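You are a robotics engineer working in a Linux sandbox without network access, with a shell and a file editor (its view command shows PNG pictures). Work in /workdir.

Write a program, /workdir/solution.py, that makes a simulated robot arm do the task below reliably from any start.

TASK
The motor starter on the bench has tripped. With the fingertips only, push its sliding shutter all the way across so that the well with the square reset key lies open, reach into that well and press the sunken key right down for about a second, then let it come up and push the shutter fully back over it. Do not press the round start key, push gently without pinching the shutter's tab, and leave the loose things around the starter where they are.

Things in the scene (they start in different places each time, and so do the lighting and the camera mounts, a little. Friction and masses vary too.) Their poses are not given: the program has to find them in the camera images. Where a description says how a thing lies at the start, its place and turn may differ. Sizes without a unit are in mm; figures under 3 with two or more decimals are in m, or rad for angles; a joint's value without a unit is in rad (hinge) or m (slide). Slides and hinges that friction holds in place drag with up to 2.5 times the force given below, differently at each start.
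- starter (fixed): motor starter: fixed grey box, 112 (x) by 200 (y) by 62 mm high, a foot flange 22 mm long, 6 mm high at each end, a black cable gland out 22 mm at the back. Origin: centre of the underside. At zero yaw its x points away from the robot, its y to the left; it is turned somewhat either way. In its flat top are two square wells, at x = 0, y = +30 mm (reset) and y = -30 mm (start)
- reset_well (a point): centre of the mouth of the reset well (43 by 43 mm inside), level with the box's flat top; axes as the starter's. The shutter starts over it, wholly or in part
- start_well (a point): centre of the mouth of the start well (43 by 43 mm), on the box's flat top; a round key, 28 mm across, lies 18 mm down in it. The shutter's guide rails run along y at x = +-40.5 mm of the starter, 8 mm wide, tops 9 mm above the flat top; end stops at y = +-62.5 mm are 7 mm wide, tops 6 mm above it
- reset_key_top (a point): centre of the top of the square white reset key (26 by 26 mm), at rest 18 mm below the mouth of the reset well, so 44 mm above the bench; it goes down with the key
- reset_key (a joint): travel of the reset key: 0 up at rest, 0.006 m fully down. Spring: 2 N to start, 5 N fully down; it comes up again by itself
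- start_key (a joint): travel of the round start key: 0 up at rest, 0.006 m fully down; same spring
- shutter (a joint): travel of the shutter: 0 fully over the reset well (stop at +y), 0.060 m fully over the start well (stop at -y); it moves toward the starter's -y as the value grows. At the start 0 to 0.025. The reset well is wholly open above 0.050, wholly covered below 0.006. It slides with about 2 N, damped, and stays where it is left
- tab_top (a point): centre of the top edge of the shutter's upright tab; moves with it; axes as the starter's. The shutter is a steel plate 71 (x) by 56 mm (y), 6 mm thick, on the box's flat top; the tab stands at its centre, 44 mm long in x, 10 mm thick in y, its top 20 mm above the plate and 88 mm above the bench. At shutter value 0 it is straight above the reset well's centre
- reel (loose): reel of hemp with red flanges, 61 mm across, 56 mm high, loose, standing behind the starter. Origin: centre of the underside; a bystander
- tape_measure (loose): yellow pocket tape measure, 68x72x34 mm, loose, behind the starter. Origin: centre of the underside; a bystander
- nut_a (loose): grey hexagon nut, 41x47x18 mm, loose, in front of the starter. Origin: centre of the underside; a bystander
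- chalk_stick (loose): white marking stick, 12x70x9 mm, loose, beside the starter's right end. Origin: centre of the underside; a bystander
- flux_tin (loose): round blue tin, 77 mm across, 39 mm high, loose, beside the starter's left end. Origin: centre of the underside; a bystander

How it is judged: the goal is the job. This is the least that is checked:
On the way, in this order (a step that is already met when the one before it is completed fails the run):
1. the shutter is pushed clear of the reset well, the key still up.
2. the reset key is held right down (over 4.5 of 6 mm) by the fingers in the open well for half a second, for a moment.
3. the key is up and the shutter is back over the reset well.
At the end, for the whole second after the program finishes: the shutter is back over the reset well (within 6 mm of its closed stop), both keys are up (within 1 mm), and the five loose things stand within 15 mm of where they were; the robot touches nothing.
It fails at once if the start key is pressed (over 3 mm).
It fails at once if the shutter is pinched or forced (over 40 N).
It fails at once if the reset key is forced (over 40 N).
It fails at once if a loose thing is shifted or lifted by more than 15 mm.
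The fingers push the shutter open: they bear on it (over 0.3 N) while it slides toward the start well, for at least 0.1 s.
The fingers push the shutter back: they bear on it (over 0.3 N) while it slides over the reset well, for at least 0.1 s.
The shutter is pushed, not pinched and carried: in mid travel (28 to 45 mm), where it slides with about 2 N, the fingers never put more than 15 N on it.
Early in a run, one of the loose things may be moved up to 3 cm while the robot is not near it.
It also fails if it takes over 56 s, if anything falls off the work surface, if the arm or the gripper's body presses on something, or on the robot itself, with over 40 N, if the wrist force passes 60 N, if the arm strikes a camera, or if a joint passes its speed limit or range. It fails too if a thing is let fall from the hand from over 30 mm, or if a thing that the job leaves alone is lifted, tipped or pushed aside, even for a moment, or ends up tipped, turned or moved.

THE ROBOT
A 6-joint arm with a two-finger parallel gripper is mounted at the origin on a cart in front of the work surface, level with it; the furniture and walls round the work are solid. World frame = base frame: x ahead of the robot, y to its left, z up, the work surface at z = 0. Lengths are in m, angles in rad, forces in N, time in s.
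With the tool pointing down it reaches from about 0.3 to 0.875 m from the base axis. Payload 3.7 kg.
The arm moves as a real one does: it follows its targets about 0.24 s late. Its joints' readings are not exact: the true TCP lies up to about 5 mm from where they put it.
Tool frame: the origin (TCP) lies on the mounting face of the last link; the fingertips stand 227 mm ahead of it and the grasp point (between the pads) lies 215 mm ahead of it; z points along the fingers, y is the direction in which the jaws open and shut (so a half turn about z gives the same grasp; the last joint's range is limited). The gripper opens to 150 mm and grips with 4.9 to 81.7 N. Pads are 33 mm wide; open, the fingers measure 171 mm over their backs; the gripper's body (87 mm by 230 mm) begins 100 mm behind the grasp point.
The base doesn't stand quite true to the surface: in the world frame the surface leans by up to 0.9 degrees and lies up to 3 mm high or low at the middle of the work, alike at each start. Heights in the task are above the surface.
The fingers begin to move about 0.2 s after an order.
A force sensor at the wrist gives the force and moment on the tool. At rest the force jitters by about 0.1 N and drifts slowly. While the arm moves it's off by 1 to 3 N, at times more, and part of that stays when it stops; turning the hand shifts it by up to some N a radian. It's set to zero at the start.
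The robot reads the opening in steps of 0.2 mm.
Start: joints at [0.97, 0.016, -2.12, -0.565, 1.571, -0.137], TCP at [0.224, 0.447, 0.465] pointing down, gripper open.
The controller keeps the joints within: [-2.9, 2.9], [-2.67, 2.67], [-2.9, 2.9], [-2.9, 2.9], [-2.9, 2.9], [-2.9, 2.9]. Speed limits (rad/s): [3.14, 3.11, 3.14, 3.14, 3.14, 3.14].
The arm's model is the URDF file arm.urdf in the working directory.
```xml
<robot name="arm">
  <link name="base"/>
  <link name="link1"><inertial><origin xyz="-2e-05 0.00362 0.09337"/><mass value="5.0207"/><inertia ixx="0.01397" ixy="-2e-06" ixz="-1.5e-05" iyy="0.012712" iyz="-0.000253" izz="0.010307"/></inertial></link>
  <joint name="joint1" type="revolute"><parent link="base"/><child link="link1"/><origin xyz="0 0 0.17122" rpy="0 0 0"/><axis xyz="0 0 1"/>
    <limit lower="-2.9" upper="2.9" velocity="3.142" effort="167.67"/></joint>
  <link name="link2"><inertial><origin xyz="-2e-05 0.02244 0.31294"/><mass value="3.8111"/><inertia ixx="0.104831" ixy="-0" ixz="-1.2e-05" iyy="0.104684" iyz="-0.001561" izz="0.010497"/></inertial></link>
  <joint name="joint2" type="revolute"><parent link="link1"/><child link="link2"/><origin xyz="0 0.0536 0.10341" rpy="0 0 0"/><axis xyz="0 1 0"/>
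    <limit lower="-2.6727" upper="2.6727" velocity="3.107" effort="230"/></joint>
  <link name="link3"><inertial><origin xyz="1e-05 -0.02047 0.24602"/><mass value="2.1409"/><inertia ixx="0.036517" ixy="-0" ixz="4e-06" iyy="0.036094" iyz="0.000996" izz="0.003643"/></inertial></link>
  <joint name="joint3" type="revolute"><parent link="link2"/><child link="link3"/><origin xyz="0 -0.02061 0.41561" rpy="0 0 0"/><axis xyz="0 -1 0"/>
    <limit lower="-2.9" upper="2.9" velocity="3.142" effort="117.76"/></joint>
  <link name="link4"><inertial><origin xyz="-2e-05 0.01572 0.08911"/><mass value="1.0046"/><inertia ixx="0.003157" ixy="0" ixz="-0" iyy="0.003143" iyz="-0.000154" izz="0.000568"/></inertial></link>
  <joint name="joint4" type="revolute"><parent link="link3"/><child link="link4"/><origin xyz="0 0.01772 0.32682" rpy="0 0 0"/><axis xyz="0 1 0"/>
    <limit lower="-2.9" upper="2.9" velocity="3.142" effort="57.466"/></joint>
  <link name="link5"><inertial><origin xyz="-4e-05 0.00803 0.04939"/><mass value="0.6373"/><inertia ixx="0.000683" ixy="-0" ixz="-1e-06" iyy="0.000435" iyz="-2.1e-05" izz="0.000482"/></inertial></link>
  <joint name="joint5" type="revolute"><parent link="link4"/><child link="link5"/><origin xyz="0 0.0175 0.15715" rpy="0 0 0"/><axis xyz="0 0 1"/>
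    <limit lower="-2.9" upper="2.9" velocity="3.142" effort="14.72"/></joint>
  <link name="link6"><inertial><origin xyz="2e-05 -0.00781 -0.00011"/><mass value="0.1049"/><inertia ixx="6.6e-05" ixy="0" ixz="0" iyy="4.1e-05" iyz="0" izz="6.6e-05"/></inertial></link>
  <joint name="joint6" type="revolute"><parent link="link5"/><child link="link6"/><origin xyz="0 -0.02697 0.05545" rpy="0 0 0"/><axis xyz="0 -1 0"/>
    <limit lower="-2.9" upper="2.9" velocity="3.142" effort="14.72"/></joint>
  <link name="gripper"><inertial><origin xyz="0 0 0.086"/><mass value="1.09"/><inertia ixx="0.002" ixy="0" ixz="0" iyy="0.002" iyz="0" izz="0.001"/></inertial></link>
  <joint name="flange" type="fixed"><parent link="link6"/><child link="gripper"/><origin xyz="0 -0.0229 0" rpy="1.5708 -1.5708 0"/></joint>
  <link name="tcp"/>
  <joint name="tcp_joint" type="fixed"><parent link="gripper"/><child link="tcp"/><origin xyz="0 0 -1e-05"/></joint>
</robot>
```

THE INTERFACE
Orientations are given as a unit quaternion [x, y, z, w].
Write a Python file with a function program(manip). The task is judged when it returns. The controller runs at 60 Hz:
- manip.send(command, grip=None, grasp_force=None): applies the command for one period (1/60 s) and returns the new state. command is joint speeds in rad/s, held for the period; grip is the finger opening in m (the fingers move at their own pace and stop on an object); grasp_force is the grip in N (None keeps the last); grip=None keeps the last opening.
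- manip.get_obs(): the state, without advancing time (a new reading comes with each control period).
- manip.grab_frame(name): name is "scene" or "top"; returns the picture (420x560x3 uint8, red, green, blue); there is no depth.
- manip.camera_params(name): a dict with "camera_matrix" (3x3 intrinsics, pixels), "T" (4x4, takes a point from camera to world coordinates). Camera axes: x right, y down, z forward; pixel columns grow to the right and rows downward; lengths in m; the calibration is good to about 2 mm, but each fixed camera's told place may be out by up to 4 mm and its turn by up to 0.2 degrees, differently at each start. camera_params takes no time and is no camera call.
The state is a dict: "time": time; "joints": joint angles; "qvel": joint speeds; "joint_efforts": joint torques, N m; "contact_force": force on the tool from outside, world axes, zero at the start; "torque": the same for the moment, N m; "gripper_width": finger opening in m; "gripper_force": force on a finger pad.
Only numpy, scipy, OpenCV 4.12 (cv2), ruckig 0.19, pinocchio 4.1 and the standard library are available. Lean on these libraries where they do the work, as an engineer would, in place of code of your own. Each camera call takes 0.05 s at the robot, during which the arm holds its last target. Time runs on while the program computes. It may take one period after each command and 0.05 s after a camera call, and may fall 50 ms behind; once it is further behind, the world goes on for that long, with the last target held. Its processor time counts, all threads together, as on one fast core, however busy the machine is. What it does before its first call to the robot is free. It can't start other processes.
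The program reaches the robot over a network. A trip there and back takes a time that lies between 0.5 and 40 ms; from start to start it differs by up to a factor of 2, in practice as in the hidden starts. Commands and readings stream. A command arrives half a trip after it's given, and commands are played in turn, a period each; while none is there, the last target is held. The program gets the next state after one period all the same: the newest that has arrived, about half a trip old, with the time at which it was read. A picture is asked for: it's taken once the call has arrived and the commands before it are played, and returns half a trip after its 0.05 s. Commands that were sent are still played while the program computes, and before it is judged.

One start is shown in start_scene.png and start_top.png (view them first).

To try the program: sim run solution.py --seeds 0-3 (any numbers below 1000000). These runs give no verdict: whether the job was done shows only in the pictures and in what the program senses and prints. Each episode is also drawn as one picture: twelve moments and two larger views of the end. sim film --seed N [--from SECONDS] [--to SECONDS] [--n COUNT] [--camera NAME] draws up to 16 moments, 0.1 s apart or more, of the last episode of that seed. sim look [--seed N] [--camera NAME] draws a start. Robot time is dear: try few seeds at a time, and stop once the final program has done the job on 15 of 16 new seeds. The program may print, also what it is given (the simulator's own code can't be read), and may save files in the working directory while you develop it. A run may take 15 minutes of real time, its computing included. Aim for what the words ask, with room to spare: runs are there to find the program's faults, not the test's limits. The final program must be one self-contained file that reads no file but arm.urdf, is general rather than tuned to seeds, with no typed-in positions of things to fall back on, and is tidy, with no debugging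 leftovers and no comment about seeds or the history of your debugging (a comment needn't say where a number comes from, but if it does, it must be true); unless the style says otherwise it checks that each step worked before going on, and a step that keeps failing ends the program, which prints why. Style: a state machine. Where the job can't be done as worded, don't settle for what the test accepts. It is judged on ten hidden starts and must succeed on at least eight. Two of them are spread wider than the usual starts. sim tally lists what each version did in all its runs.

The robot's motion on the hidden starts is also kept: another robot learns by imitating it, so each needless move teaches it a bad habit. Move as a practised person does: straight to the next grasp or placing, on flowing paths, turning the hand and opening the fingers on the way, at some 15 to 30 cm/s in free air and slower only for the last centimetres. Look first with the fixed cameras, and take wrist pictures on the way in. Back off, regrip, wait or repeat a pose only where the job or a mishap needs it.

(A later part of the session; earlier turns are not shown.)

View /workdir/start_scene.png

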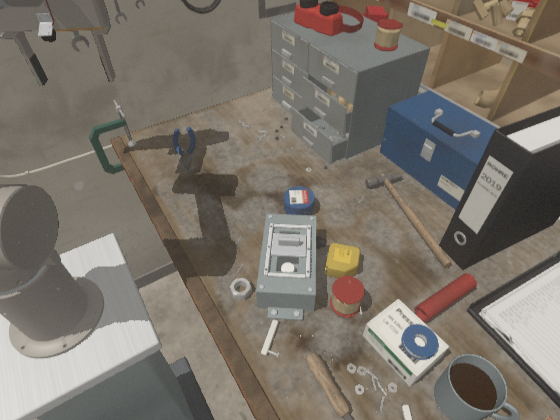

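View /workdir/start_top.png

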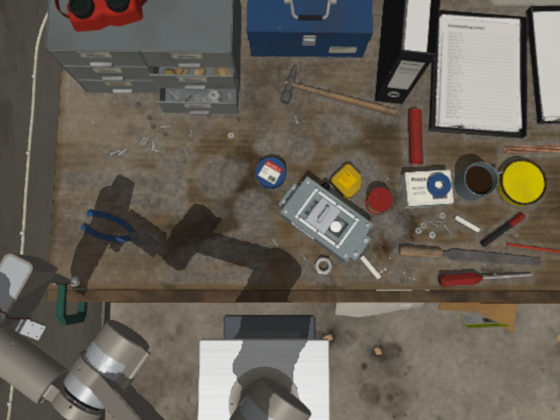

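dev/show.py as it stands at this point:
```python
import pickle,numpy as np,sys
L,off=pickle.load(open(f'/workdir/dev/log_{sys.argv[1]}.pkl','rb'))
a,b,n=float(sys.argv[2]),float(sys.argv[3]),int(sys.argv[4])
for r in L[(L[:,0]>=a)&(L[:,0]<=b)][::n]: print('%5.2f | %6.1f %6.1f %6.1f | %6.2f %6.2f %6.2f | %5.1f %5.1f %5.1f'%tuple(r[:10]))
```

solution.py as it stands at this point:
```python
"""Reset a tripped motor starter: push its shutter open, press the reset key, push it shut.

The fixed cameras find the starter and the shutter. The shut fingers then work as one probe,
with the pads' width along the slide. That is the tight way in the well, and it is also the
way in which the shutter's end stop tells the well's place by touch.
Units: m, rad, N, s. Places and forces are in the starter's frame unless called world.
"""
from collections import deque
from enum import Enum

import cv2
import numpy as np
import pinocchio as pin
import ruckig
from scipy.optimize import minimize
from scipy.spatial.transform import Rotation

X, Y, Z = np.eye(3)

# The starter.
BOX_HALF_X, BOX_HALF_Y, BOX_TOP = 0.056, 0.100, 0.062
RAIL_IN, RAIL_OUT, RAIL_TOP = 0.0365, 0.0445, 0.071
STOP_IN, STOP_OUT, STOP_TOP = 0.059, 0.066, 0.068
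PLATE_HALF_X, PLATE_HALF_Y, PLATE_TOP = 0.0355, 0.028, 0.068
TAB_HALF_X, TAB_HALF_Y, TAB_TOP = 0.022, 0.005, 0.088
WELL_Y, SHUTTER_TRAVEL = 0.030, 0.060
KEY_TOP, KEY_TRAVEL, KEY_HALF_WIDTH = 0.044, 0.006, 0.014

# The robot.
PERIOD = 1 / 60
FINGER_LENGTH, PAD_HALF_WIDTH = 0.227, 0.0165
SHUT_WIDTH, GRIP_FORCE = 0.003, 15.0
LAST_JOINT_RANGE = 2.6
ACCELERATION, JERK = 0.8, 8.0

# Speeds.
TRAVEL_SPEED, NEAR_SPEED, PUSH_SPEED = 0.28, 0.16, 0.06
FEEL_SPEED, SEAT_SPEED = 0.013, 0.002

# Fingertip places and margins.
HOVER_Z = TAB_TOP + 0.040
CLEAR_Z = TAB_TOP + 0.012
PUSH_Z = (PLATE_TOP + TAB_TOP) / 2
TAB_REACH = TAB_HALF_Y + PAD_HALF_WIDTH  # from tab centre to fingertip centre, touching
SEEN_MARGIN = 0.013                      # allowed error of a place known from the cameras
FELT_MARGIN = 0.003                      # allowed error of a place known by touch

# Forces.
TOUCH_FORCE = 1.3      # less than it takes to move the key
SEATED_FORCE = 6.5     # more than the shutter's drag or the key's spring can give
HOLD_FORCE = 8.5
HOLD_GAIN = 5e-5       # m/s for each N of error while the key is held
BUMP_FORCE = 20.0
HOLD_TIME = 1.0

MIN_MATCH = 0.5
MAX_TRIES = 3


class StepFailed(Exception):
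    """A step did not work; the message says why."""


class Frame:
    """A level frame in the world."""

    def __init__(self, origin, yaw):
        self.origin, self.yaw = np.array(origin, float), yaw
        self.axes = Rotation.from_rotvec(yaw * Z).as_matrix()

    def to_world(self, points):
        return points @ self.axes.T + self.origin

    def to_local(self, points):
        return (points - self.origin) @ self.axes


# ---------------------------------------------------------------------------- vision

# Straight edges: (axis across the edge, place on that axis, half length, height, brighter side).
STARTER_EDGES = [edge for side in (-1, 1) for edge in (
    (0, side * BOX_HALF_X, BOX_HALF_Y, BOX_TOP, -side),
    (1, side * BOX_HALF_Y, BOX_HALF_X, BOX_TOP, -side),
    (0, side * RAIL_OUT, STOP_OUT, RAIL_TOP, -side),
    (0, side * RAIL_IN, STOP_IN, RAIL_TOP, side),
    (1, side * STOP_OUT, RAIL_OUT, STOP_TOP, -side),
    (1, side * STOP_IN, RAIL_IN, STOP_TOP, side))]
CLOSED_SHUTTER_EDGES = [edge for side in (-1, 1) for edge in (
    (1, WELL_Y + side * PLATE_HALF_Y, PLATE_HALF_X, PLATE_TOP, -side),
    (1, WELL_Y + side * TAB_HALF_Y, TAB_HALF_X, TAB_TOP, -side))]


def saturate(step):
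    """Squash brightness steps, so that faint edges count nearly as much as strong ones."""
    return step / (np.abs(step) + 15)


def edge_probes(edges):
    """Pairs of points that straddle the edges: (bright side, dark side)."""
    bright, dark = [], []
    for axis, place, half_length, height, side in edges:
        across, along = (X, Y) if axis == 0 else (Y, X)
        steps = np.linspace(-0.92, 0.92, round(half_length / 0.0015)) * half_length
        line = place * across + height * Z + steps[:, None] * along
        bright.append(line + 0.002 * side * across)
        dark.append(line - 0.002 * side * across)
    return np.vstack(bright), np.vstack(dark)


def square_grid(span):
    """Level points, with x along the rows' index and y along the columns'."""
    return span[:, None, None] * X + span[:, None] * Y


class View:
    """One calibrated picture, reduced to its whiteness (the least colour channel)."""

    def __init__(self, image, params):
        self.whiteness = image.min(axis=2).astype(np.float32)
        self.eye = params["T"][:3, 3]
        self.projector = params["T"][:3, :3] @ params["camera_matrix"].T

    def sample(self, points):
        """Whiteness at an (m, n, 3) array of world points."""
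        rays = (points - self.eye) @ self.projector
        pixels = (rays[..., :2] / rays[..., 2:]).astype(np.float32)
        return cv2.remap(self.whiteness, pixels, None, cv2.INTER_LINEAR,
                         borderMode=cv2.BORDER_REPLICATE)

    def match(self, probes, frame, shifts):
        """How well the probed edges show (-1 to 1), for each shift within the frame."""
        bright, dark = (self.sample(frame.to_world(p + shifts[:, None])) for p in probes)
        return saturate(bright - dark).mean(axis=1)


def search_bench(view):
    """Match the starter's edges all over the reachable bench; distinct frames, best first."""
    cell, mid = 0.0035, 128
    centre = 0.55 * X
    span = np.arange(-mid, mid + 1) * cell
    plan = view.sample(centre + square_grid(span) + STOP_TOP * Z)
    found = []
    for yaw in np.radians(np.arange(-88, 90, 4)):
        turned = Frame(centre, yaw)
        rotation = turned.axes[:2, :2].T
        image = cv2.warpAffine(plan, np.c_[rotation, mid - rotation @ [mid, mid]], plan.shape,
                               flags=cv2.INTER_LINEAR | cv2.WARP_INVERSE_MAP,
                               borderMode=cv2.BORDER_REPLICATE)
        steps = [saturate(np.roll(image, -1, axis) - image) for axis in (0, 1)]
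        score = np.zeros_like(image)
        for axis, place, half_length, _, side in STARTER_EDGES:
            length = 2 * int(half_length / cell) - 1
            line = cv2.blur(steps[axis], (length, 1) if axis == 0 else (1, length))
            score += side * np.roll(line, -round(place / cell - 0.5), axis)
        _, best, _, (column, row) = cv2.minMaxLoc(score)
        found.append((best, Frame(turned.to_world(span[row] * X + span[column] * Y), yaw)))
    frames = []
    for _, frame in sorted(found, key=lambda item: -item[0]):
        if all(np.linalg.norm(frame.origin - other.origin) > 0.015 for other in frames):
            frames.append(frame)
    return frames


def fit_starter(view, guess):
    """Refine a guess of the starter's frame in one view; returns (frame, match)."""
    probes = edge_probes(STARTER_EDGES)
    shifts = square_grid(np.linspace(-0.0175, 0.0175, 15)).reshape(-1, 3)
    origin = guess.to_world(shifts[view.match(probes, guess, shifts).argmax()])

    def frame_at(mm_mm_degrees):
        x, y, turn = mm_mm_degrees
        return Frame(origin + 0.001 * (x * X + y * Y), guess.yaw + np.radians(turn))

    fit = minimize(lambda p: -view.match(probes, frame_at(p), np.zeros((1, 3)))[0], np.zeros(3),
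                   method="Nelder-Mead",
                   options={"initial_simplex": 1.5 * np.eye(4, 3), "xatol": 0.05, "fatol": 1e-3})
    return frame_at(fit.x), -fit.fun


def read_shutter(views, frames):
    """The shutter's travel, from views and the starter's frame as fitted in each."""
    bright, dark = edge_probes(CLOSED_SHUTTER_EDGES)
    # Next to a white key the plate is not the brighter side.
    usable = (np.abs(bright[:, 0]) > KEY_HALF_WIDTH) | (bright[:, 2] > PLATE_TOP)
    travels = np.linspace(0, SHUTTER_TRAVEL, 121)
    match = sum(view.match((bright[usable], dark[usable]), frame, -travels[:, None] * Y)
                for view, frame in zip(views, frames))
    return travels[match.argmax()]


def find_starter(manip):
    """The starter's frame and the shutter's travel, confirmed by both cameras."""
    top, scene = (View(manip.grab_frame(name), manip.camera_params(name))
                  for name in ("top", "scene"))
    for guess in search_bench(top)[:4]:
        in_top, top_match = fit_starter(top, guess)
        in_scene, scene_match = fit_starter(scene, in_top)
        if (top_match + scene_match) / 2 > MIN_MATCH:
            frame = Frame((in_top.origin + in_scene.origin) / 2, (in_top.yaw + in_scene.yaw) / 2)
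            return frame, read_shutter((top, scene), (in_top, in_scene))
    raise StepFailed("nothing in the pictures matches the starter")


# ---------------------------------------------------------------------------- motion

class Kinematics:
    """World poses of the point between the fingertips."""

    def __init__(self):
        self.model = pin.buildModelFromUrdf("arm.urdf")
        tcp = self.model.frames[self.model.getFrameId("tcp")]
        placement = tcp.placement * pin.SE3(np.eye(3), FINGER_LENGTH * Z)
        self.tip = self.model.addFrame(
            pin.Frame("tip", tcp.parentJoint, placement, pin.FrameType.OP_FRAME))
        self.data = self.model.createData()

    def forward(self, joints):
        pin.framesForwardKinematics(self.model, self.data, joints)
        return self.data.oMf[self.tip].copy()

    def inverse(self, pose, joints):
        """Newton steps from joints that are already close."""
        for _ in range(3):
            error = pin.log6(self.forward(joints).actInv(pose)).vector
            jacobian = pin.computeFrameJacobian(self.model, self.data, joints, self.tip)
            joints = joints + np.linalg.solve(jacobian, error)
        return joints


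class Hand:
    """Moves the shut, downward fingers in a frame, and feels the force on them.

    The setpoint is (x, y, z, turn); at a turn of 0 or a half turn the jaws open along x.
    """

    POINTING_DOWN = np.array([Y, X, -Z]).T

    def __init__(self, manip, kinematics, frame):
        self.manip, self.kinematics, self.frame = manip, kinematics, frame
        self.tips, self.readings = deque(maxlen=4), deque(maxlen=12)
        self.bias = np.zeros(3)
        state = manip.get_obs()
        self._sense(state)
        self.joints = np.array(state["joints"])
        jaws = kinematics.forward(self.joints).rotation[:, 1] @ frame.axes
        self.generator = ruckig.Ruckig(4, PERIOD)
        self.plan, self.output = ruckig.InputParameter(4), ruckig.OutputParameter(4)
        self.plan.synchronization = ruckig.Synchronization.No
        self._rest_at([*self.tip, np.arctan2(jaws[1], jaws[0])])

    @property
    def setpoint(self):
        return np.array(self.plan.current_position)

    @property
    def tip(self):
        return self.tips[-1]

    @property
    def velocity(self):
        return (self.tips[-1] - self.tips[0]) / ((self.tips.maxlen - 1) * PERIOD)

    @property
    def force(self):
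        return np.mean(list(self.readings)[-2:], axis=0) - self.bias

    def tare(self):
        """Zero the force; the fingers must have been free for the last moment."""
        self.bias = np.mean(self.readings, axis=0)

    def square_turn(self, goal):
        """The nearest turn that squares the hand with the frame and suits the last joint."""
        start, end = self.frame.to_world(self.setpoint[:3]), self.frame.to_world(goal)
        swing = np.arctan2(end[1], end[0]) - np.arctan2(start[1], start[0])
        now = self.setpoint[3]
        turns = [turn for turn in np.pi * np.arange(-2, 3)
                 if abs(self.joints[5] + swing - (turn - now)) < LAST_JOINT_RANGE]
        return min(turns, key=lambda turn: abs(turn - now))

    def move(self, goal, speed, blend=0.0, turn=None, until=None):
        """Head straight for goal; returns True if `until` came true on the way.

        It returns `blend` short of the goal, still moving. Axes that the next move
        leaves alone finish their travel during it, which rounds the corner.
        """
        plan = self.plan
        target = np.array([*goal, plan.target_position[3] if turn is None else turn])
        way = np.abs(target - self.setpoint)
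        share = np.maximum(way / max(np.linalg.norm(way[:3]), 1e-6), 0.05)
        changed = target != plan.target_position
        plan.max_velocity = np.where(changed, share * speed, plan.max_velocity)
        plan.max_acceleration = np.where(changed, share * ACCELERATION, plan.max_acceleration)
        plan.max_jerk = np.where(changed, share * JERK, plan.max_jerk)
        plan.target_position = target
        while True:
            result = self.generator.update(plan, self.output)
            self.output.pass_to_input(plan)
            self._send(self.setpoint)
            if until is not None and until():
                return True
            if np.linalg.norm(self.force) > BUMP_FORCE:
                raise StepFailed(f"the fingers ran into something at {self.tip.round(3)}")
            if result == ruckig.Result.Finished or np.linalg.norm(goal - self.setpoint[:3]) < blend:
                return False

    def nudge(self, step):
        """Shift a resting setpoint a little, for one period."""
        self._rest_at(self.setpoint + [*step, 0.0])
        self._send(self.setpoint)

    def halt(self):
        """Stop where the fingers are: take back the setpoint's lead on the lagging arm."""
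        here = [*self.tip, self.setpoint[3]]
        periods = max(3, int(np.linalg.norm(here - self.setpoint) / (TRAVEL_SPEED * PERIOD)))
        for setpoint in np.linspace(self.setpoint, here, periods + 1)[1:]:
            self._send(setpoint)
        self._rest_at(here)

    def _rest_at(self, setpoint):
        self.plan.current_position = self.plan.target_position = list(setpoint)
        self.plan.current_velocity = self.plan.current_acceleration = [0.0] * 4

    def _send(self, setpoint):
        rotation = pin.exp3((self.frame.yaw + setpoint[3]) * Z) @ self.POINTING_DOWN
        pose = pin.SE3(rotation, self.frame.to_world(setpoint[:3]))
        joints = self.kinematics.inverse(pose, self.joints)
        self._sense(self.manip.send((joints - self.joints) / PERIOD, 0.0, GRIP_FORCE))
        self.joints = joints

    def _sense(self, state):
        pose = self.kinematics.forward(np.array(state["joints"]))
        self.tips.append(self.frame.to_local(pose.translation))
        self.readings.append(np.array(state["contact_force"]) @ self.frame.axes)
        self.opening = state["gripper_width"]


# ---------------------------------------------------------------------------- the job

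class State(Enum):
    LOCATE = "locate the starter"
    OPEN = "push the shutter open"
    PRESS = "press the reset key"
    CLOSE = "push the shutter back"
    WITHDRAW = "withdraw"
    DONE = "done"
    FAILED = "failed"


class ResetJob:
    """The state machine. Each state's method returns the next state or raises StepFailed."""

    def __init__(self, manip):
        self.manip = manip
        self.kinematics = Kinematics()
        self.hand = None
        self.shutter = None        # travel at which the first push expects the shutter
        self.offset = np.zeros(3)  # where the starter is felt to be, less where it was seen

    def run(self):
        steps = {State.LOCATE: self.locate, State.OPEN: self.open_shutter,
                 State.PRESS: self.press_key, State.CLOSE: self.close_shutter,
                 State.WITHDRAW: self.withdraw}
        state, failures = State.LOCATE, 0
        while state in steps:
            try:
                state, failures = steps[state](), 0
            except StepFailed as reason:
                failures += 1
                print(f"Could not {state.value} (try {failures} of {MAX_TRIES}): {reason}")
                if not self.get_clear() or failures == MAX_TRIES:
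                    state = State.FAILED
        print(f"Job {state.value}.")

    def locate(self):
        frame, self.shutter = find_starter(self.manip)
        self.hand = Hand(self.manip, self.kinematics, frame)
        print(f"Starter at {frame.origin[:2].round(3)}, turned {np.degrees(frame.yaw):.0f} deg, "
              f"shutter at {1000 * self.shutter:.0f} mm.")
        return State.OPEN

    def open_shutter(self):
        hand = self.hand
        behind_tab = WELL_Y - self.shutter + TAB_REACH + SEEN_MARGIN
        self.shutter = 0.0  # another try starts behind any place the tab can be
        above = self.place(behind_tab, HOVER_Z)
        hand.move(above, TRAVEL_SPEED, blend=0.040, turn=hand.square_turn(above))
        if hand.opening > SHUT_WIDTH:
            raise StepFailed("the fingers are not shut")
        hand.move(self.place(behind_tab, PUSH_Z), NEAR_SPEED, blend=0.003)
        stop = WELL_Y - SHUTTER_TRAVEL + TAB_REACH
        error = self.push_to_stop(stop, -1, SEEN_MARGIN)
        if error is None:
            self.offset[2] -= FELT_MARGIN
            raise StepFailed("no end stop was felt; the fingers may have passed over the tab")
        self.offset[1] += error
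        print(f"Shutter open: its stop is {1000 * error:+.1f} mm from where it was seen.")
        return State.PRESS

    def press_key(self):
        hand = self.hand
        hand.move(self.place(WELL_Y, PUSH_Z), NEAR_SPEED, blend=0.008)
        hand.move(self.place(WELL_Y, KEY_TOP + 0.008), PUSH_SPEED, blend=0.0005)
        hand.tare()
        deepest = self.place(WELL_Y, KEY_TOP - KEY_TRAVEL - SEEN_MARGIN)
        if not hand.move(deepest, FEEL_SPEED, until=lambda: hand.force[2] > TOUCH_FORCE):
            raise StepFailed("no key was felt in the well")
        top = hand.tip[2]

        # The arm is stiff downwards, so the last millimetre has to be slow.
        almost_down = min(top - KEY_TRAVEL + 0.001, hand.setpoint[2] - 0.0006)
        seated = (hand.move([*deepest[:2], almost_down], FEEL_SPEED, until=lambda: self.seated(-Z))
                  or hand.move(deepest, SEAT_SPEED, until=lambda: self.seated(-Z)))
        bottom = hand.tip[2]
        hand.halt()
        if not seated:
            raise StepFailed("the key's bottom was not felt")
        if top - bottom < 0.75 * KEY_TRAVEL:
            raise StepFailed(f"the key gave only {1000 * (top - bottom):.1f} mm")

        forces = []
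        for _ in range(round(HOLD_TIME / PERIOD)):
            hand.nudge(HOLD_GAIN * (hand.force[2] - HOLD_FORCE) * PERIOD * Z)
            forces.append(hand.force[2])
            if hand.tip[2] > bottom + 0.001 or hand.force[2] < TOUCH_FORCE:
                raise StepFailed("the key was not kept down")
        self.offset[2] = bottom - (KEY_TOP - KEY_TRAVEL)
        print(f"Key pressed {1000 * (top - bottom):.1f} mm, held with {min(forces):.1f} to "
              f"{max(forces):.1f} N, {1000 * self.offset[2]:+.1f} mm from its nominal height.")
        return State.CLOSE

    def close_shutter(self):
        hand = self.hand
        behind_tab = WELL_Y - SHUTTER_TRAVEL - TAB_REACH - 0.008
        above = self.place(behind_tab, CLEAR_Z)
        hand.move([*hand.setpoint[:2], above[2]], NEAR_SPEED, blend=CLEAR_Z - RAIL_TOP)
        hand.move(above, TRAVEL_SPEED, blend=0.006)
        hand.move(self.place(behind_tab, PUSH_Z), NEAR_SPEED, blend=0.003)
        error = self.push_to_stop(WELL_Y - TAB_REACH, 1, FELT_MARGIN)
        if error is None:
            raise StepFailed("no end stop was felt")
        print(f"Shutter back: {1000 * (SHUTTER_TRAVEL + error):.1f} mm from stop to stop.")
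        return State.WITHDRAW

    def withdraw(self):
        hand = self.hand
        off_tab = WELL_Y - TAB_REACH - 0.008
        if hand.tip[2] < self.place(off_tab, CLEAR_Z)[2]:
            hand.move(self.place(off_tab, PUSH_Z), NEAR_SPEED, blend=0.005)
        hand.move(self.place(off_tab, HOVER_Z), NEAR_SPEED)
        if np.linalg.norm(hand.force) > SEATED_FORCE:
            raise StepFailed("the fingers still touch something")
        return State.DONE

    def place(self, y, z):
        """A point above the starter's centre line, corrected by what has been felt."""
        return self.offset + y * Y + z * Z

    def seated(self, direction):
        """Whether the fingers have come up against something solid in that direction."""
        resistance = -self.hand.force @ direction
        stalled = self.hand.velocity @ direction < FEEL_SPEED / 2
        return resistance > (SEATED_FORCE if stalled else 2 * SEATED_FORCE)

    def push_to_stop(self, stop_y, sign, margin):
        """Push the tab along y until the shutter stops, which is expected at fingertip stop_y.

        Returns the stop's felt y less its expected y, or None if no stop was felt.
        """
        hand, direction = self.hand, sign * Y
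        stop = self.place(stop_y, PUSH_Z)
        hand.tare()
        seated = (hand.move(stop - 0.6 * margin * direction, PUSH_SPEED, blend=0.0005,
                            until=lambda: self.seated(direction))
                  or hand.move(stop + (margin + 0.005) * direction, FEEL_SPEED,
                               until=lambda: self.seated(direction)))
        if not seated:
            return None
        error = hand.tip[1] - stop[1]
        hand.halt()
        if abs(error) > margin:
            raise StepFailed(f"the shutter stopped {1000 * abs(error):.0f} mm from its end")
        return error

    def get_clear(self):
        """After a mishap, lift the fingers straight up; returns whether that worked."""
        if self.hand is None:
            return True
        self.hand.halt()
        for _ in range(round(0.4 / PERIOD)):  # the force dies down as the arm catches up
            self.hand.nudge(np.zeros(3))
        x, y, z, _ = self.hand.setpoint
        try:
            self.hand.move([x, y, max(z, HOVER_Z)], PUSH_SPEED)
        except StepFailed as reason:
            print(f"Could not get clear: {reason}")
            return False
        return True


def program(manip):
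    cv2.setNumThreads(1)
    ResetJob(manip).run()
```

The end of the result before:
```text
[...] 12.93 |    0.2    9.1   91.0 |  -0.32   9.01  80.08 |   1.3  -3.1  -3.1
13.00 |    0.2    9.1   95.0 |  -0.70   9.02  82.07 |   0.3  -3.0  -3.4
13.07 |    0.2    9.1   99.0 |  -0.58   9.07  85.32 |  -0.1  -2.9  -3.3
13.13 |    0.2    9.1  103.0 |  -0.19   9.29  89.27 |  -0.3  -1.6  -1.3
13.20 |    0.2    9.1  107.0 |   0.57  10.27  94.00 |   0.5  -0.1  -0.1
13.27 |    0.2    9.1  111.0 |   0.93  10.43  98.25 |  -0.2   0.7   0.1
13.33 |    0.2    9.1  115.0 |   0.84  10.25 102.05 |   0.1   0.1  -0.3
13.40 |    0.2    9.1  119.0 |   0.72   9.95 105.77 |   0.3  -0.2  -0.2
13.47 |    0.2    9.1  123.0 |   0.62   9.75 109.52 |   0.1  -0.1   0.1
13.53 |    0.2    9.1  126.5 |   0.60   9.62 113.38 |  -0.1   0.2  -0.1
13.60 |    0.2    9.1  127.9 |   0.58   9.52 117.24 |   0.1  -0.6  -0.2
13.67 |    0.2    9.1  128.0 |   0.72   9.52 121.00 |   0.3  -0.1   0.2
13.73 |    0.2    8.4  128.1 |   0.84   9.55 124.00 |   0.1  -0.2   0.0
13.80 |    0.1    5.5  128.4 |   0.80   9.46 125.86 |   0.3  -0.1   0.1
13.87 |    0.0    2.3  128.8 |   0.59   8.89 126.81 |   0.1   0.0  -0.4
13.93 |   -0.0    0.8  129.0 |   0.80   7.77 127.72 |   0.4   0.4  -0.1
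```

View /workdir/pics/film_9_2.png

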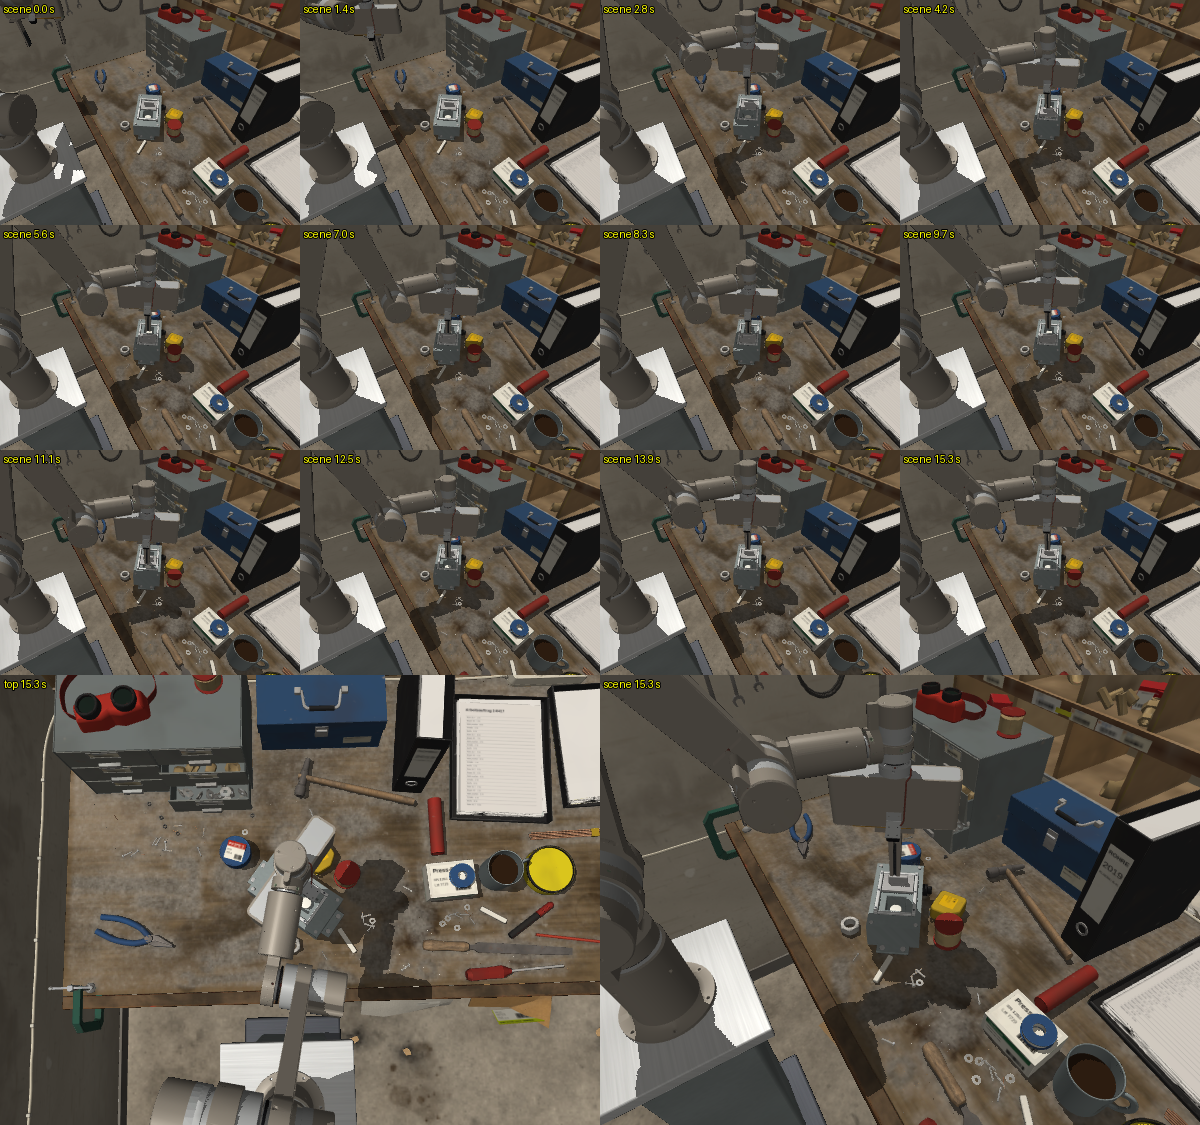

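```bash
cd /workdir; python3 - <<'E'
s=open('solution.py').read()
def rep(a,b):
    global s
    assert s.count(a)==1,a
    s=s.replace(a,b)
def between(a,b,new):
    global s
    i=s.index(a);j=s.index(b,i);s=s[:i]+new+s[j:]
rep("FEEL_SPEED, SEAT_SPEED = 0.013, 0.002\n","SEEN_STOP_SPEED, FELT_STOP_SPEED = 0.010, 0.005\nKEY_SPEED, KEY_BOTTOM_SPEED = 0.013, 0.002\nSTALL_SPEED = 0.004\n")
between("HOLD_FORCE =","MIN_MATCH","BUMP_FORCE = 20.0\n\nHOLD_TIME = 0.8        # with the arm's lag, the key is right down for about a second\n")
between("    def move(","    def halt(",'''    def move(self, goal, speed, blend=0.0, end_speed=0.0, turn=None, until=None):
        """Head straight for goal; returns True if `until` came true on the way.

        It returns `blend` short of the goal, still moving. Axes that the next move
        leaves alone finish their travel during it, which rounds the corner.
        """
        plan = self.plan
        target = np.array([*goal, plan.target_position[3] if turn is None else turn])
        changed = target != plan.target_position
        way = np.where(changed, target - self.setpoint, 0.0)
        heading = way / max(np.linalg.norm(way[:3]), 1e-6)
        share = np.maximum(np.abs(heading), 0.05)
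        plan.max_velocity = np.where(changed, share * speed, plan.max_velocity)
        plan.max_acceleration = np.where(changed, share * ACCELERATION, plan.max_acceleration)
        plan.max_jerk = np.where(changed, share * JERK, plan.max_jerk)
        plan.target_position, plan.target_velocity = target, end_speed * heading
        while True:
            result = self.generator.update(plan, self.output)
            self.output.pass_to_input(plan)
            self._send(self.setpoint)
            if until is not None and until():
                return True
            if np.linalg.norm(self.force) > BUMP_FORCE and self.force @ heading[:3] < 0:
                raise StepFailed(f"the fingers ran into something at {self.tip.round(3)}")
            if result == ruckig.Result.Finished or np.linalg.norm(goal - self.setpoint[:3]) < blend:
                return False

    def dwell(self, duration):
        """Hold the setpoint; returns the fingertips' places meanwhile."""
        places = []
        for _ in range(round(duration / PERIOD)):
            self._send(self.setpoint)
            places.append(self.tip)
        return np.array(places)

''')
rep("        self.plan.synchronization = ruckig.Synchronization.No\n","        self.plan.synchronization = ruckig.Synchronization.No\n        self.plan.max_velocity = [TRAVEL_SPEED] * 4\n        self.plan.max_acceleration, self.plan.max_jerk = [ACCELERATION] * 4, [JERK] * 4\n")
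rep('''        if hand.opening > SHUT_WIDTH:
            raise StepFailed("the fingers are not shut")
        hand.move(self.place(behind_tab, PUSH_Z), NEAR_SPEED, blend=0.003)
''','''        hand.move(self.place(behind_tab, PUSH_Z), NEAR_SPEED, blend=0.003)
        if hand.opening > SHUT_WIDTH:
            raise StepFailed("the fingers are not shut")
''')
rep("-1, SEEN_MARGIN)","-1, SEEN_MARGIN, SEEN_STOP_SPEED)");rep(" 1, FELT_MARGIN)"," 1, FELT_MARGIN, FELT_STOP_SPEED)")
between("    def press_key(","    def close_shutter(",'''    def press_key(self):
        hand = self.hand
        hand.move(self.place(WELL_Y, PUSH_Z), NEAR_SPEED, blend=0.006)
        hand.move(self.place(WELL_Y, KEY_TOP + 0.008), PUSH_SPEED, end_speed=KEY_SPEED)
        hand.tare()
        deepest = self.place(WELL_Y, KEY_TOP - KEY_TRAVEL - SEEN_MARGIN)
        if not hand.move(deepest, KEY_SPEED, until=lambda: hand.force[2] > TOUCH_FORCE):
            raise StepFailed("no key was felt in the well")
        top = hand.tip[2]

        # The arm is stiff downwards, so the key's bottom has to be met very slowly.
        almost_down = min(top - 0.85 * KEY_TRAVEL, hand.setpoint[2] - 0.0008)
        bottom = self.ease_onto([*deepest[:2], almost_down], KEY_SPEED, deepest, KEY_BOTTOM_SPEED)
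        if bottom is None:
            raise StepFailed("the key's bottom was not felt")
        travel = top - bottom[2]
        if travel < 0.75 * KEY_TRAVEL:
            raise StepFailed(f"the key gave only {1000 * travel:.1f} mm")

        rise = hand.dwell(HOLD_TIME)[:, 2].max() - bottom[2]
        if rise > 0.001 or hand.force[2] < TOUCH_FORCE:
            raise StepFailed("the key was not kept down")
        self.offset[2] = bottom[2] - (KEY_TOP - KEY_TRAVEL)
        print(f"Key pressed {1000 * travel:.1f} mm and held with {hand.force[2]:.1f} N, "
              f"{1000 * self.offset[2]:+.1f} mm from its nominal height.")
        return State.CLOSE

''')
between("        if hand.tip[2] < self.place(off_tab","        hand.move(self.place(off_tab, HOVER_Z)","        above = self.place(off_tab, HOVER_Z)\n        hand.move([*above[:2], hand.setpoint[2]], NEAR_SPEED, blend=0.004)\n")
rep("hand.move(self.place(off_tab, HOVER_Z), NEAR_SPEED)","hand.move(above, NEAR_SPEED)")
between("    def seated(","    def get_clear(",'''    def ease_onto(self, near, speed, limit, creep_speed):
        """Go to `near`, then creep on towards `limit` until something solid stops the fingers.

        Returns where they stopped, or None if nothing was met.
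        """
        hand = self.hand
        direction = (limit - near) / np.linalg.norm(limit - near)

        def seated():
            stalled = hand.velocity @ direction < STALL_SPEED
            return -hand.force @ direction > (1.0 if stalled else 1.5) * SEATED_FORCE

        if not (hand.move(near, speed, end_speed=creep_speed, until=seated)
                or hand.move(limit, creep_speed, until=seated)):
            return None
        contact = hand.tip
        hand.halt()
        return contact

    def push_to_stop(self, stop_y, sign, margin, creep_speed):
        """Push the tab along y until the shutter stops, which is expected at fingertip stop_y.

        Returns the stop's felt y less its expected y, or None if no stop was felt.
        """
        stop, direction = self.place(stop_y, PUSH_Z), sign * Y
        self.hand.tare()
        contact = self.ease_onto(stop - margin / 2 * direction, PUSH_SPEED,
                                 stop + (margin + 0.005) * direction, creep_speed)
        if contact is None:
            return None
        error = contact[1] - stop[1]
        if abs(error) > margin:
            raise StepFailed(f"the shutter stopped {1000 * abs(error):.0f} mm from its end")
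        return error

''')
rep("(1.0 if stalled else 1.5) * SEATED_FORCE","(SEATED_FORCE if stalled else 2 * SEATED_FORCE)")
between("        for _ in range(round(0.4","        x, y, z, _","        self.hand.dwell(0.3)  # the force dies down as the arm catches up\n")
open('solution.py','w').write(s)
import pickle
for k in(49571,53727):
    L,_=pickle.load(open(f'dev/log_{k}.pkl','rb'));print(L[0,10:],L[-1,10:])
E
cat solution.py dev/tail.py > dev/logged.py; sim run dev/logged.py --seeds 47;sim run dev/logged.py --seeds 35;sim run dev/logged.py --seeds 19; mv log_*.pkl dev/
```

```text
[ 0.970167    0.01609058 -2.12069553 -0.56599029  1.57079269 -0.13680132] [-0.19624966  0.24081059 -2.31542582 -0.98544342  1.57079477 -1.13416377]
[ 0.97021252  0.01608781 -2.12068069 -0.56597267  1.57079269 -0.13679755] [-0.11319092  0.31316739 -2.19883147 -0.94120614  1.57079704 -1.76751213]
seed 47: ran (13.89 s, 0.16 s of it while the program computed)
  peaks (forces smoothed over 0.04 s; joint_speed as a share of its limit): {'wrist_N': 15.16, 'joint_speed': 0.21}
  printed:
    fit [ 0.4845 -0.0886  0.    ] 0.68
    fit [ 0.4799 -0.0927  0.    ] 0.73
    Starter at [ 0.482 -0.091], turned -56 deg, shutter at 18 mm.
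    Shutter open: its stop is +0.5 mm from where it was seen.
    Key pressed 5.7 mm and held with 10.3 N, +1.0 mm from its nominal height.
    Shutter back: 60.3 mm from stop to stop.
    Job done.
    log 48221
seed 47 drawn, picture: /workdir/pics/film_10_47.png
1 run
seed 35: ran (13.68 s, 0.16 s of it while the program computed)
  peaks (forces smoothed over 0.04 s; joint_speed as a share of its limit): {'wrist_N': 16.8, 'joint_speed': 0.37}
  printed:
    fit [0.5558 0.0291 0.    ] 0.71
    fit [0.5555 0.0211 0.    ] 0.74
    Starter at [0.556 0.025], turned 32 deg, shutter at 22 mm.
    Shutter open: its stop is -0.7 mm from where it was seen.
    Key pressed 5.9 mm and held with 9.3 N, +1.0 mm from its nominal height.
    Shutter back: 60.4 mm from stop to stop.
    Job done.
    log 55565
seed 35 drawn, picture: /workdir/pics/film_11_35.png
1 run
seed 19: ran (13.07 s, 0.14 s of it while the program computed)
  peaks (forces smoothed over 0.04 s; joint_speed as a share of its limit): {'wrist_N': 13.95, 'joint_speed': 0.2}
  printed:
    fit [0.516  0.1588 0.    ] 0.69
    fit [0.5086 0.1496 0.    ] 0.65
    Starter at [0.512 0.154], turned -20 deg, shutter at 21 mm.
    Shutter open: its stop is +1.2 mm from where it was seen.
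    Key pressed 5.8 mm and held with 9.5 N, +1.3 mm from its nominal height.
    Shutter back: 60.3 mm from stop to stop.
    Job done.
    log 51227
seed 19 drawn, picture: /workdir/pics/film_12_19.png
1 run
```

```bash
cd /workdir; cat > dev/stat.py <<'E'
import pickle,numpy as np,sys
for k in sys.argv[1:]:
    L,off=pickle.load(open(k,'rb'));t=L[:,0];P=L[:,4:7]-off*1e3;F=L[:,7:10];N=np.linalg.norm(F,axis=1)
    kb=P[:,2].argmin();i=np.arange(len(t));low=(P[:,2]<88)&(P[:,2]>68)
    mo=low&(i<kb)&(P[:,1]<23.5)&(P[:,1]>6.5);mc=low&(i>kb)&(P[:,1]>-36.5)&(P[:,1]<-19.5)
    free=(i<kb)&(P[:,2]<62)&(P[:,2]>44.3)
    hop=(i>kb)&(P[:,1]<-8.5)&(P[:,1]>-51.5)&(np.gradient(P[:,1])<-.1)
    print(k,'mid %.1f %.1f key peak %.1f down>4.5 %.2fs down>5.7 %.2fs freeFz %.2f..%.2f hop clear %.1f maxdt %.3f'%(N[mo].max(),N[mc].max(),N[P[:,2]<45].max(),(P[:,2]<39.5).sum()/60,(P[:,2]<38.3).sum()/60,F[free,2].min(),F[free,2].max(),P[hop,2].min()-88,np.diff(t).max()),'y in well',P[P[:,2]<63,1].min().round(1),P[P[:,2]<63,1].max().round(1))
E
python3 dev/stat.py dev/log_{48221,55565,51227}.pkl; python3 dev/show.py 55565 3.5 8.5 5;python3 dev/show.py 55565 11 14 5
for e in "a 0.007,0.007,-0.005" "b -0.007,-0.007,0.012"; do set -- $e; sed "s/^        self.hand = Hand(self.manip/        frame = Frame(frame.to_world(np.array([$2])), frame.yaw)\n&/" dev/logged.py > dev/inj_$1.py; done
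sim run dev/inj_a.py --seeds 3; sim run dev/inj_b.py --seeds 8; python3 dev/stat.py log_*.pkl; mv log_*.pkl dev/
```

View /workdir/pics/film_11_35.png

```text
dev/log_48221.pkl mid 4.5 4.1 key peak 11.6 down>4.5 1.67s down>5.7 1.22s freeFz -0.63..0.20 hop clear 9.9 maxdt 0.017 y in well 29.4 30.2
dev/log_55565.pkl mid 5.2 5.2 key peak 10.8 down>4.5 1.70s down>5.7 1.23s freeFz -0.31..0.35 hop clear 10.3 maxdt 0.017 y in well 28.8 30.6
dev/log_51227.pkl mid 5.5 5.4 key peak 11.0 down>4.5 1.68s down>5.7 1.23s freeFz -0.52..0.38 hop clear 9.3 maxdt 0.017 y in well 29.3 30.2
 3.51 |   -0.0   -1.4   78.0 |   0.85  10.76  79.05 |  -0.2   3.4   3.4
 3.59 |   -0.0   -2.4   78.0 |   0.85   6.06  78.91 |   0.2   2.8   2.7
 3.67 |   -0.0   -3.2   78.0 |   0.83   2.39  78.84 |   1.1   2.7   2.5
 3.76 |   -0.0   -4.1   78.0 |   0.74   0.02  78.70 |   1.9   3.2   2.4
 3.84 |   -0.0   -4.9   78.0 |   0.62  -1.52  78.56 |   2.3   3.3   2.1
 3.92 |   -0.0   -5.7   78.0 |   0.53  -2.72  78.47 |   2.3   3.0   1.9
 4.01 |   -0.0   -6.6   78.0 |   0.47  -3.74  78.40 |   2.6   3.1   1.8
 4.09 |   -0.0   -7.4   78.0 |   0.41  -4.72  78.37 |   2.8   3.2   1.4
 4.17 |   -0.0   -8.2   78.0 |   0.33  -5.66  78.32 |   2.7   3.2   1.5
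 4.26 |   -0.0   -9.1   78.0 |   0.30  -6.59  78.32 |   2.7   3.3   1.2
 4.34 |   -0.0   -9.9   78.0 |   0.24  -7.47  78.28 |   2.6   3.3   1.1
 4.42 |   -0.0  -10.7   78.0 |   0.23  -8.35  78.27 |   2.5   3.0   1.0
 4.51 |   -0.0  -11.6   78.0 |   0.23  -9.16  78.27 |   2.2   3.9   1.4
 4.59 |    0.2  -10.2   78.1 |   0.27  -9.26  78.19 |  -2.1  11.8   9.6
 4.67 |    0.2   -8.8   78.2 |   0.27  -9.27  78.16 |  -2.8  12.7  11.0
 4.76 |    0.1   -4.9   78.1 |   0.28  -9.27  78.17 |  -2.5  12.7  11.0
 4.84 |    0.0    4.3   78.0 |   0.19  -9.16  78.09 |   2.4   3.5   2.3
 4.92 |    0.0   15.8   78.0 |  -0.90  -7.51  77.39 |   0.7  -0.5   0.3
 5.01 |    0.0   24.9   78.0 |  -1.06  -1.06  77.10 |   0.6  -0.9  -0.5
 5.09 |    0.0   28.9   76.7 |  -0.79   7.89  77.31 |   0.4  -0.4  -0.1
 5.17 |    0.0   29.3   72.2 |  -0.33  16.27  77.59 |   0.3   0.1  -0.0
 5.26 |    0.0   29.3   67.2 |   0.21  22.01  77.03 |   0.4   0.7   0.2
 5.34 |    0.0   29.3   62.2 |   0.77  25.05  75.36 |   0.0   0.1   0.6
 5.42 |    0.0   29.3   57.2 |   0.77  26.71  71.53 |   0.4  -0.1   0.3
 5.51 |    0.0   29.3   53.2 |   0.45  27.73  66.53 |  -0.1  -0.3  -0.1
 5.59 |    0.0   29.3   51.7 |   0.17  28.32  61.50 |  -0.1  -0.2   0.3
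 5.67 |    0.0   29.3   50.7 |  -0.09  28.73  57.26 |   0.6   0.0   0.1
 5.76 |    0.0   29.3   49.6 |  -0.09  28.94  54.46 |   0.0  -0.0   0.0
 5.84 |    0.0   29.3   48.5 |   0.08  28.96  52.74 |   0.3   0.0   0.0
 5.92 |    0.0   29.3   47.4 |   0.23  28.94  51.42 |   0.1  -0.1   0.0
 6.01 |    0.0   29.3   46.3 |   0.31  28.97  50.22 |   0.3  -0.1   0.1
 6.09 |    0.0   29.3   45.2 |   0.28  29.00  49.00 |   0.3   0.2   0.0
 6.17 |    0.0   29.3   44.2 |   0.28  29.04  47.82 |   0.3   0.0  -0.2
 6.26 |    0.0   29.3   43.1 |   0.26  29.08  46.64 |   0.2  -0.1   0.1
 6.34 |    0.0   29.3   42.0 |   0.26  29.09  45.53 |   0.2   0.0   0.1
 6.42 |    0.0   29.3   40.9 |   0.27  29.08  44.46 |  -1.0   0.8   2.4
 6.51 |    0.0   29.3   39.9 |   0.28  29.08  43.42 |  -1.0   0.9   3.1
 6.59 |    0.0   29.3   39.7 |   0.27  29.08  42.35 |  -1.1   0.9   3.4
 6.67 |    0.0   29.3   39.5 |   0.26  29.09  41.42 |  -1.3   0.6   3.5
 6.76 |    0.0   29.3   39.4 |   0.27  29.10  40.78 |  -1.6   1.1   3.9
 6.84 |    0.0   29.3   39.2 |   0.26  29.11  40.37 |  -1.7   1.3   4.2
 6.92 |    0.0   29.3   39.0 |   0.27  29.09  40.11 |  -1.8   1.2   4.4
 7.01 |    0.0   29.3   38.9 |   0.26  29.09  39.86 |  -1.9   1.4   4.5
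 7.09 |    0.0   29.3   38.7 |   0.27  29.09  39.66 |  -2.0   1.3   4.7
 7.17 |    0.0   29.3   38.5 |   0.26  29.10  39.46 |  -1.8   1.3   4.7
 7.26 |    0.0   29.3   38.4 |   0.26  29.10  39.25 |  -1.8   1.3   4.8
 7.34 |    0.0   29.3   38.2 |   0.27  29.09  39.10 |  -1.7   1.3   4.8
 7.42 |    0.2   29.1   38.7 |   0.28  29.08  38.97 |  -3.9   2.5   8.9
 7.51 |    0.3   29.1   39.0 |   0.29  29.08  38.99 |  -4.2   2.7   9.4
 7.59 |    0.3   29.1   39.0 |   0.28  29.09  38.96 |  -4.1   2.7   9.4
 7.67 |    0.3   29.1   39.0 |   0.28  29.07  38.97 |  -4.2   2.7   9.4
 7.76 |    0.3   29.1   39.0 |   0.28  29.08  38.96 |  -4.2   2.7   9.3
 7.84 |    0.3   29.1   39.0 |   0.29  29.08  38.97 |  -4.2   2.8   9.4
 7.92 |    0.3   29.1   39.0 |   0.30  29.08  38.97 |  -4.1   2.7   9.3
 8.01 |    0.3   29.1   39.0 |   0.27  29.09  38.96 |  -4.2   2.8   9.5
 8.09 |    0.3   29.1   39.0 |   0.29  29.09  38.96 |  -4.2   2.7   9.4
 8.18 |    0.3   29.1   39.0 |   0.28  29.08  38.97 |  -4.2   2.7   9.4
 8.26 |    0.3   29.1   39.0 |   0.29  29.07  38.97 |  -4.3   2.8   9.4
 8.34 |    0.3   29.1   40.3 |   0.28  29.08  38.97 |  -3.9   2.6   9.6
 8.43 |    0.3   29.1   46.5 |   0.26  29.10  39.01 |  -1.5   1.0   7.1
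11.01 |    0.0    7.3   79.0 |   0.18   3.92  79.26 |  -2.1  -3.1   1.5
11.09 |    0.0    7.7   79.0 |   0.20   5.26  79.27 |  -2.2  -3.0   1.8
11.18 |    0.0    8.1   79.0 |   0.18   6.15  79.26 |  -2.0  -3.2   1.6
11.26 |    0.0    8.5   79.0 |   0.18   6.80  79.28 |  -2.0  -3.1   1.6
11.34 |    0.0    8.9   79.0 |   0.17   7.38  79.28 |  -1.9  -3.1   1.5
11.43 |    0.0    9.3   79.0 |   0.18   7.88  79.28 |  -1.9  -3.2   1.4
11.51 |    0.0    9.8   79.0 |   0.16   8.12  79.34 |  -0.7  -6.3  -1.9
11.59 |    0.1    8.1   79.4 |   0.14   8.13  79.39 |   0.5  -8.0  -3.6
11.68 |    0.1    7.4   79.4 |   0.14   8.15  79.40 |   0.8  -8.3  -4.3
11.76 |    0.0    3.7   79.4 |   0.12   8.15  79.39 |   0.8  -8.3  -4.3
11.84 |   -0.0    0.3   80.1 |   0.15   8.08  79.36 |  -1.1  -2.6  -2.4
11.93 |   -0.0   -0.2   85.1 |   0.84   7.06  79.93 |   0.1   0.1  -0.3
12.01 |   -0.0   -0.2   95.5 |   0.78   4.64  80.68 |   0.5  -0.4  -0.8
12.09 |   -0.0   -0.2  108.7 |   0.10   2.94  83.42 |   0.1   0.1  -0.9
12.18 |   -0.0   -0.2  120.4 |  -0.07   1.72  90.45 |   0.4   0.4  -1.1
12.26 |   -0.0   -0.2  127.2 |   0.41   0.81 100.58 |  -0.4   0.2  -0.7
12.34 |   -0.0   -0.2  129.0 |   1.00   0.13 111.15 |  -0.2  -0.1   0.1
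seed 3: ran (13.93 s, 0.14 s of it while the program computed)
  peaks (forces smoothed over 0.04 s; joint_speed as a share of its limit): {'wrist_N': 12.88, 'joint_speed': 0.25}
  printed:
    fit [ 0.4782 -0.0236  0.    ] 0.66
    fit [ 0.4772 -0.0222  0.    ] 0.7
    Starter at [ 0.486 -0.017], turned -10 deg, shutter at 20 mm.
    Shutter open: its stop is -3.9 mm from where it was seen.
    Key pressed 5.9 mm and held with 11.8 N, +6.1 mm from its nominal height.
    Shutter back: 60.3 mm from stop to stop.
    Job done.
    log 48576
seed 3 drawn, picture: /workdir/pics/film_13_3.png
1 run
seed 8: ran (19.82 s, 0.12 s of it while the program computed)
  peaks (forces smoothed over 0.04 s; joint_speed as a share of its limit): {'wrist_N': 17.88, 'joint_speed': 0.36}
  printed:
    fit [0.487  0.0294 0.    ] 0.69
    fit [0.4901 0.0293 0.    ] 0.73
    Starter at [0.484 0.02 ], turned 20 deg, shutter at 2 mm.
    Could not push the shutter open (try 1 of 3): no end stop was felt; the fingers may have passed over the tab
    Shutter open: its stop is +6.1 mm from where it was seen.
    Key pressed 5.7 mm and held with 10.3 N, -10.9 mm from its nominal height.
    Shutter back: 60.6 mm from stop to stop.
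    Job done.
    log 48428
seed 8 drawn, picture: /workdir/pics/film_14_8.png
1 run
log_48428.pkl mid 6.4 6.4 key peak 11.4 down>4.5 1.65s down>5.7 1.22s freeFz -0.20..0.46 hop clear 9.9 maxdt 0.017 y in well 29.6 30.4
log_48576.pkl mid 7.9 8.5 key peak 12.9 down>4.5 1.72s down>5.7 1.23s freeFz -0.58..0.03 hop clear 10.3 maxdt 0.017 y in well 28.4 30.1
```

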